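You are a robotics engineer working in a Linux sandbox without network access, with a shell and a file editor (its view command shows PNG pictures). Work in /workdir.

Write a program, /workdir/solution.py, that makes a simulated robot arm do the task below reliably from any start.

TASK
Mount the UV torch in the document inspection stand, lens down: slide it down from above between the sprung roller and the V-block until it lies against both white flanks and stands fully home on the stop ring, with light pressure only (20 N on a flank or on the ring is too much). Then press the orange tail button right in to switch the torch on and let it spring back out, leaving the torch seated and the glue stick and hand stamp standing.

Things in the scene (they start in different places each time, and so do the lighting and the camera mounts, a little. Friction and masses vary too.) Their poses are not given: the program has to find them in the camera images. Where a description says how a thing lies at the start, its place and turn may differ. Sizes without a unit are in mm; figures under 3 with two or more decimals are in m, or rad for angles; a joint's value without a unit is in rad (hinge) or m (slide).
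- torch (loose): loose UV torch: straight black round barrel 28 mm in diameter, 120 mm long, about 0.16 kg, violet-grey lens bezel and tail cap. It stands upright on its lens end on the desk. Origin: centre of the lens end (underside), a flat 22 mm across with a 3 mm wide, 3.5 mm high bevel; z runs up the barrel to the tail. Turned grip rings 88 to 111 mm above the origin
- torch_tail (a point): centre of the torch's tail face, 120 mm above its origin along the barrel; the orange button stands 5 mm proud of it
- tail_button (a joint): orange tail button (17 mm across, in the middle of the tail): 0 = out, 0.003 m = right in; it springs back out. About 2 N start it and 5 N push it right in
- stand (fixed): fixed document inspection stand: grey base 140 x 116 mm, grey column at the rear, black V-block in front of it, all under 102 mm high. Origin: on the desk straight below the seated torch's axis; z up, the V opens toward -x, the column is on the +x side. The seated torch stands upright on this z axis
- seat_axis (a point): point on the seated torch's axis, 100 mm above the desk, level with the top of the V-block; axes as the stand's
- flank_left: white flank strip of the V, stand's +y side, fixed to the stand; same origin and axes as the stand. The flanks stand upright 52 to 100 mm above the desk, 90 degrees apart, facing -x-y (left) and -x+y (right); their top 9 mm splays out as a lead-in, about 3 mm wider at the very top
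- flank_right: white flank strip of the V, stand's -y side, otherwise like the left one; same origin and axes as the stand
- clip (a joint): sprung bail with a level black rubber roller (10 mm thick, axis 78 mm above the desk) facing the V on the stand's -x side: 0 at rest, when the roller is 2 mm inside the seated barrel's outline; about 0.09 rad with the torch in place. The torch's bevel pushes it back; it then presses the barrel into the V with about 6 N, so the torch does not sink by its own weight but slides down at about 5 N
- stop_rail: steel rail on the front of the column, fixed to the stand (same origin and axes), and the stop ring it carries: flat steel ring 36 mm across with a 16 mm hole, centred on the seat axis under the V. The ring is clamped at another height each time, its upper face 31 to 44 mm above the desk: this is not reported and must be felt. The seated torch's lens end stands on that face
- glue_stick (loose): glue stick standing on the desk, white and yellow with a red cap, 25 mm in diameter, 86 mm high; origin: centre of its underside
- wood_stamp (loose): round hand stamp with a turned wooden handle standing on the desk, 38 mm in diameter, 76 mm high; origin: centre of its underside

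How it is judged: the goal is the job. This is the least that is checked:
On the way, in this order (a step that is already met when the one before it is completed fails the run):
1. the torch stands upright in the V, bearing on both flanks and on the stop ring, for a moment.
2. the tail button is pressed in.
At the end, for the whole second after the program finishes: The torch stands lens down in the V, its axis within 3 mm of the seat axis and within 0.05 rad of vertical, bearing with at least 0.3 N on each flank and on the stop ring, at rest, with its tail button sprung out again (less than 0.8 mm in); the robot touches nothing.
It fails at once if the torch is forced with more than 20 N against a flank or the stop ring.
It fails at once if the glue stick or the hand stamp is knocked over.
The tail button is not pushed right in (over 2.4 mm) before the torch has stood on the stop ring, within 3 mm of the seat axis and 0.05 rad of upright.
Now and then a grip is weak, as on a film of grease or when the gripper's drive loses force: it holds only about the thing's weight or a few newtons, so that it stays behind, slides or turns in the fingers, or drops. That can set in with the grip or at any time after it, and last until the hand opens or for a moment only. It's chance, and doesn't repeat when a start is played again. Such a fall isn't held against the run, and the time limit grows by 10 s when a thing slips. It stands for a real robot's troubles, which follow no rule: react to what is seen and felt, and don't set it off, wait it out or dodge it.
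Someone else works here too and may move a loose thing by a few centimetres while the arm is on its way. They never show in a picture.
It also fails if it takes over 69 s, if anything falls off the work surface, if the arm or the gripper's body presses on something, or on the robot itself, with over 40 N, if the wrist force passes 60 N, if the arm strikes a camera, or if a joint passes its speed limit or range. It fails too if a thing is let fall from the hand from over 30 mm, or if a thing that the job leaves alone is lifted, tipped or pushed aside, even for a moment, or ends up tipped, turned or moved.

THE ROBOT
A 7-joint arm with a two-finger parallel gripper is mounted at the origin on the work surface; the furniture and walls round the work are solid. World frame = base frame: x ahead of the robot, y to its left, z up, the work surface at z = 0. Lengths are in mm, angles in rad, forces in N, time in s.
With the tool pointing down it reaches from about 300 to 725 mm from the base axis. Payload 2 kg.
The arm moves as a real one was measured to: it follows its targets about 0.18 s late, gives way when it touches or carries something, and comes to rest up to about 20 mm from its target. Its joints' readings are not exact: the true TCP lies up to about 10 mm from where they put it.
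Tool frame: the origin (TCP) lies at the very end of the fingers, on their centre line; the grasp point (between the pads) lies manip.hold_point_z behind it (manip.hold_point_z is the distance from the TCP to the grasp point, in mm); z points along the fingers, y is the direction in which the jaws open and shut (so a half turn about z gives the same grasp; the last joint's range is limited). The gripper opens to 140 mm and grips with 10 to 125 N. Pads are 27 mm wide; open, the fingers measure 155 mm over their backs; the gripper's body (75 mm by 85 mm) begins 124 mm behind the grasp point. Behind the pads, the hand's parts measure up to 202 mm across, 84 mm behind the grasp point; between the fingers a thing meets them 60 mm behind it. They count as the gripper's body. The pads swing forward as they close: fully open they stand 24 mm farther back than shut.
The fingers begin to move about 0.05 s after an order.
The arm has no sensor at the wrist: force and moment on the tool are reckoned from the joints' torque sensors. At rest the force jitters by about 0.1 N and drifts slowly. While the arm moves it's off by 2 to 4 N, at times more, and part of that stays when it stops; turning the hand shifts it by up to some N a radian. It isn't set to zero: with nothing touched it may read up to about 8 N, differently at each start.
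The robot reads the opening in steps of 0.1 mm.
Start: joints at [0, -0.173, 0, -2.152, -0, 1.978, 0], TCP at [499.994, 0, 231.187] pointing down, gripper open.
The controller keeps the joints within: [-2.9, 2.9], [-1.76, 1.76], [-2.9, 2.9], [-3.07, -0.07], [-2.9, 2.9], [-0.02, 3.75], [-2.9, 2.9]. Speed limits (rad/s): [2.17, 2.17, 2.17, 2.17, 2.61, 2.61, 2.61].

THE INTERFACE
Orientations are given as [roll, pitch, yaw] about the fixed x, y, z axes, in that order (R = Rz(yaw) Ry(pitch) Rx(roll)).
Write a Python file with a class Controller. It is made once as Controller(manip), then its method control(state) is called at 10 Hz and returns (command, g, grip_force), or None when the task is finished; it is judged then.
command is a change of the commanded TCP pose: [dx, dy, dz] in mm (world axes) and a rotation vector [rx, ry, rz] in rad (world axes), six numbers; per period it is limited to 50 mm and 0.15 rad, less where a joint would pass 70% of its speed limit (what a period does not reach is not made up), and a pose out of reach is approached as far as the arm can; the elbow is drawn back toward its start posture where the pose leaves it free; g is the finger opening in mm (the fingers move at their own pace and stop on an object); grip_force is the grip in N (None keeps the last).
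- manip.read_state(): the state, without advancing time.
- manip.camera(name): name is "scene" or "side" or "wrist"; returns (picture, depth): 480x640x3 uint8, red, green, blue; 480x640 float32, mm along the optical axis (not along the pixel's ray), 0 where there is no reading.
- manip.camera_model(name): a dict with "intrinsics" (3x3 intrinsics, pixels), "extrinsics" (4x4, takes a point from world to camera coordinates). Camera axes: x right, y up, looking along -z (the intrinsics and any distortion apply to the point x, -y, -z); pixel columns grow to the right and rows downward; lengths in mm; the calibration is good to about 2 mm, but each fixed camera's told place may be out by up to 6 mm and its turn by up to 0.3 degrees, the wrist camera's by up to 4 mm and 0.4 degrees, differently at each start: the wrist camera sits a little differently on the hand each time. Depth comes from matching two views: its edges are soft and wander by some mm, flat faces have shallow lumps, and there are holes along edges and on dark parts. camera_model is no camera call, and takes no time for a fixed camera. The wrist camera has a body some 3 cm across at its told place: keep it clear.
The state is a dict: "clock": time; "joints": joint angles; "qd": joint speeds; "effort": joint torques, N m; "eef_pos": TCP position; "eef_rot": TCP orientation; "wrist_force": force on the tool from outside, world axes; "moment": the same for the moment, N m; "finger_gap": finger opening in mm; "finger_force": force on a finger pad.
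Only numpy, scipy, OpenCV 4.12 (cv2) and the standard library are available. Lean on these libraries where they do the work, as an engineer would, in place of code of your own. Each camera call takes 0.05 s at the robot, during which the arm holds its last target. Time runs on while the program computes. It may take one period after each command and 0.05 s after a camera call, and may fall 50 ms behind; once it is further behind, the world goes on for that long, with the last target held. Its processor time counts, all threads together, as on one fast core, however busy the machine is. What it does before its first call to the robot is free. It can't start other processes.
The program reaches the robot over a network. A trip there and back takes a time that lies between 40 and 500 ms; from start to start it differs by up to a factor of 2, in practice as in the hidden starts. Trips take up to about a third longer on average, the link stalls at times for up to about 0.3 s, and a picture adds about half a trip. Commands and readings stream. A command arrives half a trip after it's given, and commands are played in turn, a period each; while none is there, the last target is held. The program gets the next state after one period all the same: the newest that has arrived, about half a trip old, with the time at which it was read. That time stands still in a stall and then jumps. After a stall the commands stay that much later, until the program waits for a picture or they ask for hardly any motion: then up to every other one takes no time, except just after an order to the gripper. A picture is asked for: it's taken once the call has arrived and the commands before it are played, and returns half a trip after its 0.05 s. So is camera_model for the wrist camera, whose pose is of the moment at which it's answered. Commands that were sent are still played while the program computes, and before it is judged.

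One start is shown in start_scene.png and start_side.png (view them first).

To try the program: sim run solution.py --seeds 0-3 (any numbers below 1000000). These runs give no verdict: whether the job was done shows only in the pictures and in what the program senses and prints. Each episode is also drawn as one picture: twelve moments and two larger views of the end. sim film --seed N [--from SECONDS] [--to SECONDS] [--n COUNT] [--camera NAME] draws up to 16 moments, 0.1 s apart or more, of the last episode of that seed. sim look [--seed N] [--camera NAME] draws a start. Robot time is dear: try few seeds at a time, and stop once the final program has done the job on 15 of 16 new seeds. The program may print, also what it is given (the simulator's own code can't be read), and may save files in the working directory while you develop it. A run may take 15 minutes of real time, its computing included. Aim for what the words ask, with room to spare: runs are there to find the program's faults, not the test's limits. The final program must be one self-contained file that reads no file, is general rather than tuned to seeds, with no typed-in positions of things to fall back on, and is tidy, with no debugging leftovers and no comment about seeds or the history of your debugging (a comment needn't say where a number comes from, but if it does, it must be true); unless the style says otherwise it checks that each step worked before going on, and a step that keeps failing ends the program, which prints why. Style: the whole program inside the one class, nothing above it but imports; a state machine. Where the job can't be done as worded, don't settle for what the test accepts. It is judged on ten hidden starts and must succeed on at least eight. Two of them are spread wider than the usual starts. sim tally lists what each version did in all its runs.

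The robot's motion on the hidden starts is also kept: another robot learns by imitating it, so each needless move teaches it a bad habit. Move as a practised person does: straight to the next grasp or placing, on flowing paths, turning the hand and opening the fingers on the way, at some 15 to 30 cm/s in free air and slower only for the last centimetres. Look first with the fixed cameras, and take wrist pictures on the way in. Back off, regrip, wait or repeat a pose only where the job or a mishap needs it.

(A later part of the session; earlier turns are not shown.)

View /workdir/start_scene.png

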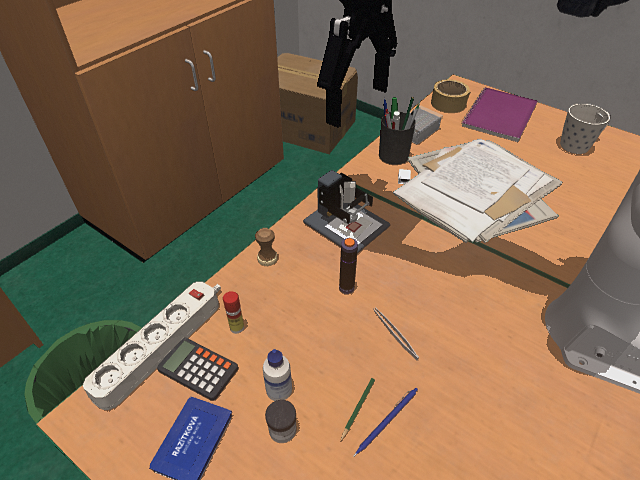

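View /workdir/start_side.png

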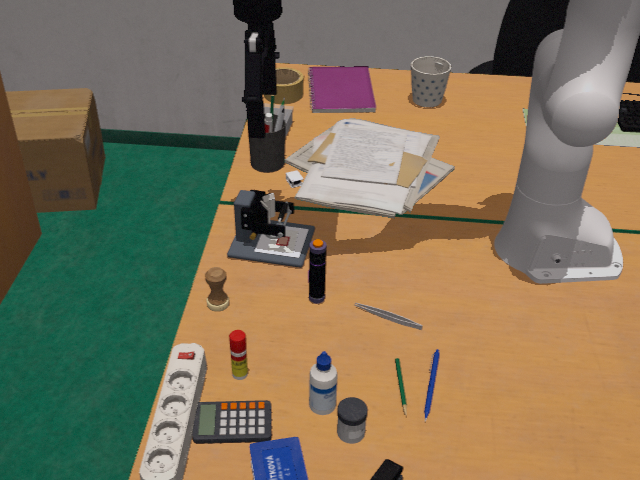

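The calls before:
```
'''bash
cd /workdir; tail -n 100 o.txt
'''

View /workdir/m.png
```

```text
29.23 [500.    71.94 200.  ] [ 0.57 -2.91 -4.17] [-0.23  1.86  0.46] [ 1.35  1.93 -3.92] 0
29.32 [500.  72. 200.] [ 0.52 -2.61 -4.17] [-0.24  1.86  0.53] [ 1.67  1.97 -3.93] 0
29.43 [500.  72. 200.] [ 0.47 -2.28 -4.17] [-0.25  1.86  0.6 ] [ 1.57  1.89 -4.23] 0
29.50 [500.  72. 200.] [ 0.45 -2.07 -4.17] [-0.26  1.86  0.64] [ 1.59  1.82 -4.08] 0
29.62 [500.  72. 200.] [ 0.42 -1.85 -4.17] [-0.26  1.86  0.69] [ 1.29  2.04 -4.44] 0
29.73 [500.    71.94 200.  ] [ 0.41 -1.76 -4.17] [-0.26  1.86  0.69] [ 1.47  1.94 -4.43] 0
29.81 [500.    71.76 200.  ] [ 0.41 -1.58 -4.17] [-0.26  1.86  0.69] [ 1.42  2.07 -4.39] 0
29.92 [500.    71.48 200.  ] [ 0.41 -1.3  -4.17] [-0.26  1.86  0.69] [ 1.37  2.1  -4.41] 0
30.01 [500.    71.11 200.  ] [ 0.41 -0.93 -4.17] [-0.26  1.86  0.69] [ 1.42  2.04 -4.37] 0
30.12 [500.    70.65 200.  ] [ 0.41 -0.47 -4.17] [-0.26  1.86  0.69] [ 1.44  1.98 -4.42] 0
30.15 [500.    70.12 200.  ] [ 0.41  0.06 -4.17] [-0.26  1.86  0.69] [ 1.41  1.98 -4.34] 0
30.15 [500.    69.53 200.  ] [ 0.41  0.65 -4.17] [-0.26  1.86  0.69] [ 1.41  1.98 -4.34] 0
30.42 [500.    68.89 200.  ] [ 0.41  1.29 -4.17] [-0.26  1.86  0.69] [ 1.51  2.01 -4.37] 0
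30.52 [500.   68.2 200. ] [ 0.41  1.98 -4.17] [-0.26  1.86  0.69] [ 1.53  1.98 -4.35] 0
30.62 [500.    67.49 200.  ] [ 0.41  2.7  -4.17] [-0.26  1.86  0.69] [ 1.52  2.04 -4.27] 0
30.73 [500.    66.75 200.  ] [ 0.41  3.44 -4.17] [-0.26  1.86  0.69] [ 1.54  2.   -4.33] 0
30.82 [500.  66. 200.] [ 0.41  4.18 -4.17] [-0.26  1.86  0.69] [ 1.55  2.   -4.27] 0
30.91 [500.    65.25 200.  ] [ 0.41  4.92 -4.17] [-0.26  1.86  0.69] [ 1.48  2.03 -4.24] 0
31.02 [500.    64.51 200.  ] [ 0.44  5.48 -4.17] [-0.26  1.86  0.66] [ 1.69  1.98 -4.29] 0
31.11 [500.   63.8 200. ] [ 0.49  5.8  -4.17] [-0.26  1.86  0.57] [ 1.39  2.08 -4.3 ] 0
31.22 [500.    63.11 200.  ] [ 0.58  5.84 -4.17] [-0.26  1.86  0.45] [ 2.02  2.12 -4.37] 0
31.32 [500.    62.47 200.  ] [ 0.67  5.85 -4.17] [-0.26  1.86  0.32] [ 2.4   2.28 -4.63] 0
31.42 [500.    61.88 200.  ] [ 0.75  5.84 -4.17] [-0.26  1.86  0.2 ] [ 2.19  2.43 -4.55] 0
31.51 [500.    61.35 200.  ] [ 0.82  5.85 -4.17] [-0.26  1.86  0.1 ] [ 1.81  2.55 -4.26] 0
31.62 [500.    60.89 200.  ] [ 0.9   5.7  -4.17] [-0.25  1.86 -0.03] [ 1.42  2.3  -3.89] 0
31.72 [500.    60.52 200.  ] [ 0.98  5.51 -4.17] [-0.25  1.86 -0.14] [ 1.71  2.74 -3.9 ] 0
31.82 [500.    60.24 200.  ] [ 1.05  5.25 -4.17] [-0.24  1.86 -0.25] [ 1.58  2.54 -3.49] 0
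31.82 [500.    60.06 200.  ] [ 1.05  5.42 -4.17] [-0.24  1.86 -0.25] [ 1.58  2.54 -3.49] 0
32.02 [500.  60. 200.] [ 1.17  4.55 -4.17] [-0.23  1.86 -0.44] [ 2.3   2.86 -3.41] 0
32.12 [500.  60. 200.] [ 1.22  4.16 -4.17] [-0.23  1.86 -0.52] [ 2.22  2.6  -3.52] 0
32.23 [500.  60. 200.] [ 1.26  3.86 -4.17] [-0.23  1.86 -0.58] [ 1.8   2.75 -3.42] 0
32.32 [500.  60. 200.] [ 1.28  3.64 -4.17] [-0.23  1.86 -0.62] [ 1.83  2.86 -3.41] 0
32.42 [500.    60.   200.06] [ 1.3   3.51 -4.23] [-0.23  1.86 -0.65] [ 1.85  3.09 -3.37] 0
32.52 [500.    60.   200.24] [ 1.3   3.49 -4.4 ] [-0.23  1.86 -0.65] [ 1.78  3.   -3.5 ] 0
32.59 [500.    60.   200.52] [ 1.3   3.49 -4.69] [-0.23  1.86 -0.65] [ 1.78  2.92 -3.52] 0
32.73 [500.    60.   200.89] [ 1.3   3.48 -5.06] [-0.23  1.86 -0.65] [ 1.75  2.98 -3.4 ] 0
32.81 [500.    60.   201.35] [ 1.31  3.47 -5.52] [-0.23  1.86 -0.65] [ 1.67  2.98 -3.39] 0
32.92 [500.    60.   201.88] [ 1.31  3.44 -6.04] [-0.23  1.86 -0.66] [ 1.45  2.9  -3.3 ] 0
33.01 [500.    60.   202.47] [ 1.31  3.42 -6.64] [-0.23  1.86 -0.66] [ 1.48  2.97 -3.26] 0
33.11 [500.    60.   203.11] [ 1.31  3.4  -7.28] [-0.23  1.86 -0.67] [ 1.42  3.   -3.13] 0
33.23 [500.   60.  203.8] [ 1.33  3.37 -7.92] [-0.23  1.85 -0.67] [ 1.59  2.94 -3.26] 0
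33.32 [500.    60.   204.51] [ 1.38  3.36 -8.45] [-0.22  1.82 -0.68] [ 1.88  3.02 -3.13] 0
33.42 [500.    60.   205.25] [ 1.49  3.36 -8.81] [-0.21  1.74 -0.68] [ 1.85  3.05 -3.17] 0
33.52 [500.  60. 206.] [ 1.63  3.36 -9.03] [-0.2   1.64 -0.68] [ 1.4   3.31 -3.75] 0
33.62 [500.    60.   206.75] [ 1.78  3.37 -9.19] [-0.18  1.52 -0.69] [ 1.54  3.12 -4.2 ] 0
33.72 [500.    60.   207.49] [ 1.95  3.38 -9.33] [-0.16  1.41 -0.69] [ 1.64  3.13 -4.31] 0
33.79 [500.   60.  208.2] [ 2.06  3.39 -9.6 ] [-0.15  1.32 -0.69] [ 1.52  3.13 -4.06] 0
33.92 [500.    60.   208.89] [ 2.26  3.4  -9.57] [-0.13  1.18 -0.69] [ 1.05  2.44 -3.27] 0
34.01 [500.    60.   209.53] [ 2.39  3.41 -9.7 ] [-0.12  1.08 -0.69] [ 1.19  2.32 -3.95] 0
34.12 [500.    60.   210.12] [ 2.56  3.42 -9.65] [-0.1   0.95 -0.7 ] [ 1.13  2.44 -3.71] 0
34.23 [500.    60.   210.65] [ 2.7   3.42 -9.65] [-0.09  0.85 -0.7 ] [ 1.02  2.33 -4.07] 0
34.30 [500.    60.   211.11] [ 2.8   3.43 -9.72] [-0.08  0.77 -0.7 ] [ 1.36  2.56 -3.78] 0
34.39 [500.    60.   211.48] [ 2.91  3.44 -9.65] [-0.07  0.69 -0.7 ] [ 1.91  2.07 -4.18] 0
34.39 [500.    60.   211.76] [ 2.91  3.44 -9.93] [-0.07  0.69 -0.7 ] [ 1.91  2.07 -4.18] 0
34.62 [500.    60.   211.94] [ 3.17  3.44 -9.13] [-0.04  0.5  -0.71] [ 1.73  2.23 -3.32] 0
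34.73 [500.  60. 212.] [ 3.25  3.45 -8.88] [-0.03  0.43 -0.71] [ 1.68  2.56 -3.  ] 0
34.83 [500.  60. 212.] [ 3.31  3.44 -8.64] [-0.03  0.39 -0.71] [ 1.73  2.23 -2.9 ] 0
34.92 [500.  60. 212.] [ 3.35  3.44 -8.48] [-0.02  0.36 -0.71] [ 1.87  2.2  -3.12] 0
35.02 [500.  60. 212.] [ 3.38  3.43 -8.36] [-0.02  0.33 -0.71] [ 1.87  2.38 -3.4 ] 0
35.09 [500.    60.   211.94] [ 3.39  3.43 -8.26] [-0.02  0.33 -0.72] [ 1.99  2.34 -3.41] 0
35.23 [500.    60.   211.76] [ 3.4   3.41 -8.07] [-0.02  0.32 -0.72] [ 1.91  2.36 -3.48] 0
35.31 [500.    60.   211.48] [ 3.4   3.4  -7.79] [-0.02  0.32 -0.72] [ 1.8   2.41 -3.44] 0
35.41 [500.    60.   211.11] [ 3.4   3.39 -7.42] [-0.02  0.32 -0.72] [ 1.88  2.31 -3.46] 0
35.52 [500.    60.   210.65] [ 3.4   3.38 -6.96] [-0.02  0.32 -0.73] [ 1.89  2.21 -3.49] 0
35.62 [500.    60.   210.12] [ 3.4   3.37 -6.43] [-0.02  0.32 -0.73] [ 1.85  2.2  -3.55] 0
35.73 [500.    60.   209.53] [ 3.41  3.36 -5.84] [-0.02  0.32 -0.73] [ 1.96  2.26 -3.51] 0
35.81 [500.    60.   208.89] [ 3.41  3.35 -5.19] [-0.02  0.32 -0.73] [ 1.76  2.22 -3.47] 0
35.92 [500.   60.  208.2] [ 3.41  3.34 -4.51] [-0.02  0.32 -0.73] [ 1.67  2.14 -3.45] 0
36.02 [500.    60.   207.49] [ 3.41  3.33 -3.79] [-0.02  0.32 -0.74] [ 1.65  2.13 -3.3 ] 0
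36.12 [500.    60.   206.75] [ 3.41  3.32 -3.05] [-0.02  0.32 -0.74] [ 1.75  2.17 -3.26] 0
36.22 [500.  60. 206.] [ 3.41  3.31 -2.3 ] [-0.02  0.32 -0.74] [ 1.82  2.21 -3.22] 0
36.31 [500.    60.   205.25] [ 3.41  3.31 -1.56] [-0.02  0.32 -0.74] [ 1.8   2.25 -3.31] 0
36.42 [500.    60.   204.51] [ 3.41  3.29 -0.82] [-0.02  0.32 -0.74] [ 1.67  2.24 -3.35] 0
36.52 [500.   60.  203.8] [ 3.28  3.26 -0.25] [-0.02  0.35 -0.75] [ 1.78  2.4  -3.4 ] 0
36.61 [500.    60.   203.11] [2.93 3.21 0.08] [-0.03  0.43 -0.75] [ 1.57  2.49 -3.18] 0
36.72 [500.    60.   202.47] [2.35 3.13 0.13] [-0.05  0.56 -0.75] [ 1.    2.61 -2.99] 0
36.83 [500.    60.   201.88] [1.74 3.05 0.09] [-0.06  0.69 -0.75] [ 1.58  2.45 -2.53] 0
36.92 [500.    60.   201.35] [1.21 2.97 0.07] [-0.08  0.81 -0.75] [ 2.22  2.77 -2.87] 0
37.02 [500.    60.   200.89] [0.71 2.91 0.02] [-0.09  0.92 -0.75] [ 1.94  2.75 -3.57] 0
37.12 [500.    60.   200.52] [ 0.26  2.84 -0.08] [-0.11  1.02 -0.75] [ 2.14  2.43 -2.69] 0
37.23 [500.    60.   200.24] [-0.16  2.78 -0.22] [-0.12  1.11 -0.76] [ 2.06  1.77 -2.5 ] 0
37.33 [500.    60.   200.06] [-0.53  2.73 -0.43] [-0.13  1.19 -0.76] [ 1.98  1.45 -2.76] 0
37.42 [500.  60. 200.] [-0.85  2.68 -0.69] [-0.14  1.26 -0.76] [ 2.5   1.23 -2.57] 0
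37.52 [500.  60. 200.] [-1.08  2.65 -0.93] [-0.14  1.31 -0.76] [ 2.39  1.25 -2.49] 0
37.62 [500.  60. 200.] [-1.29  2.62 -1.14] [-0.15  1.36 -0.76] [ 2.48  0.94 -2.87] 0
37.73 [500.  60. 200.] [-1.4   2.6  -1.25] [-0.15  1.38 -0.76] [ 2.17  0.91 -2.5 ] 0
[499.8167   0.0008 229.3559] [3.1416 0.0035 0.    ] [ 0.0179 -0.0185  4.4813] 0.8846997586924745
[484.7727  56.156  225.5173] [ 3.128   0.0094 -0.1767] [ 0.0185 -0.0157  4.4483] 0.8875730192156657
[476.4895  57.0812 136.5478] [ 3.1325  0.0199 -0.1783] [ 0.0184 -0.0145  4.1584] 0.772433768257996
[483.0736  63.8792 219.6139] [ 3.141  -0.0123  1.3844] [ 0.0233 -0.0113  4.5772] 0.8808829180891519
[484.5654  55.6578 219.7344] [-3.1366 -0.0114 -1.4769] [ 0.014  -0.0111  4.7336] 0.8849366987673427
[480.024  171.7789 224.1166] [-3.133  -0.0145 -0.0142] [ 0.0213 -0.011   4.6693] 0.889491548664111
[404.3262 106.1427 226.8927] [-3.1328  0.0008 -0.0123] [ 0.02   -0.0136  4.5457] 0.8807280937562504
[602.0999  99.9225 223.2157] [ 3.1359 -0.0154 -0.0115] [ 0.0203 -0.0154  4.7325] 0.9010808279145096
[499.3522  62.41   196.2323] [-3.1399  0.0257 -0.0137] [ 0.0194 -0.0163  4.2348] 0.8536570345960057
[498.5534  62.5816 198.6989] [ 3.14    0.0139 -0.0076] [ 0.0194 -0.0161  4.3589] 0.8466834978647135
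[[   0.       -0.979    -0.2036  -68.0071]
 [  -1.       -0.0002    0.0007  -13.7332]
 [  -0.0008    0.2036   -0.979  -223.5008]
 [   0.        0.        0.        1.    ]]
```

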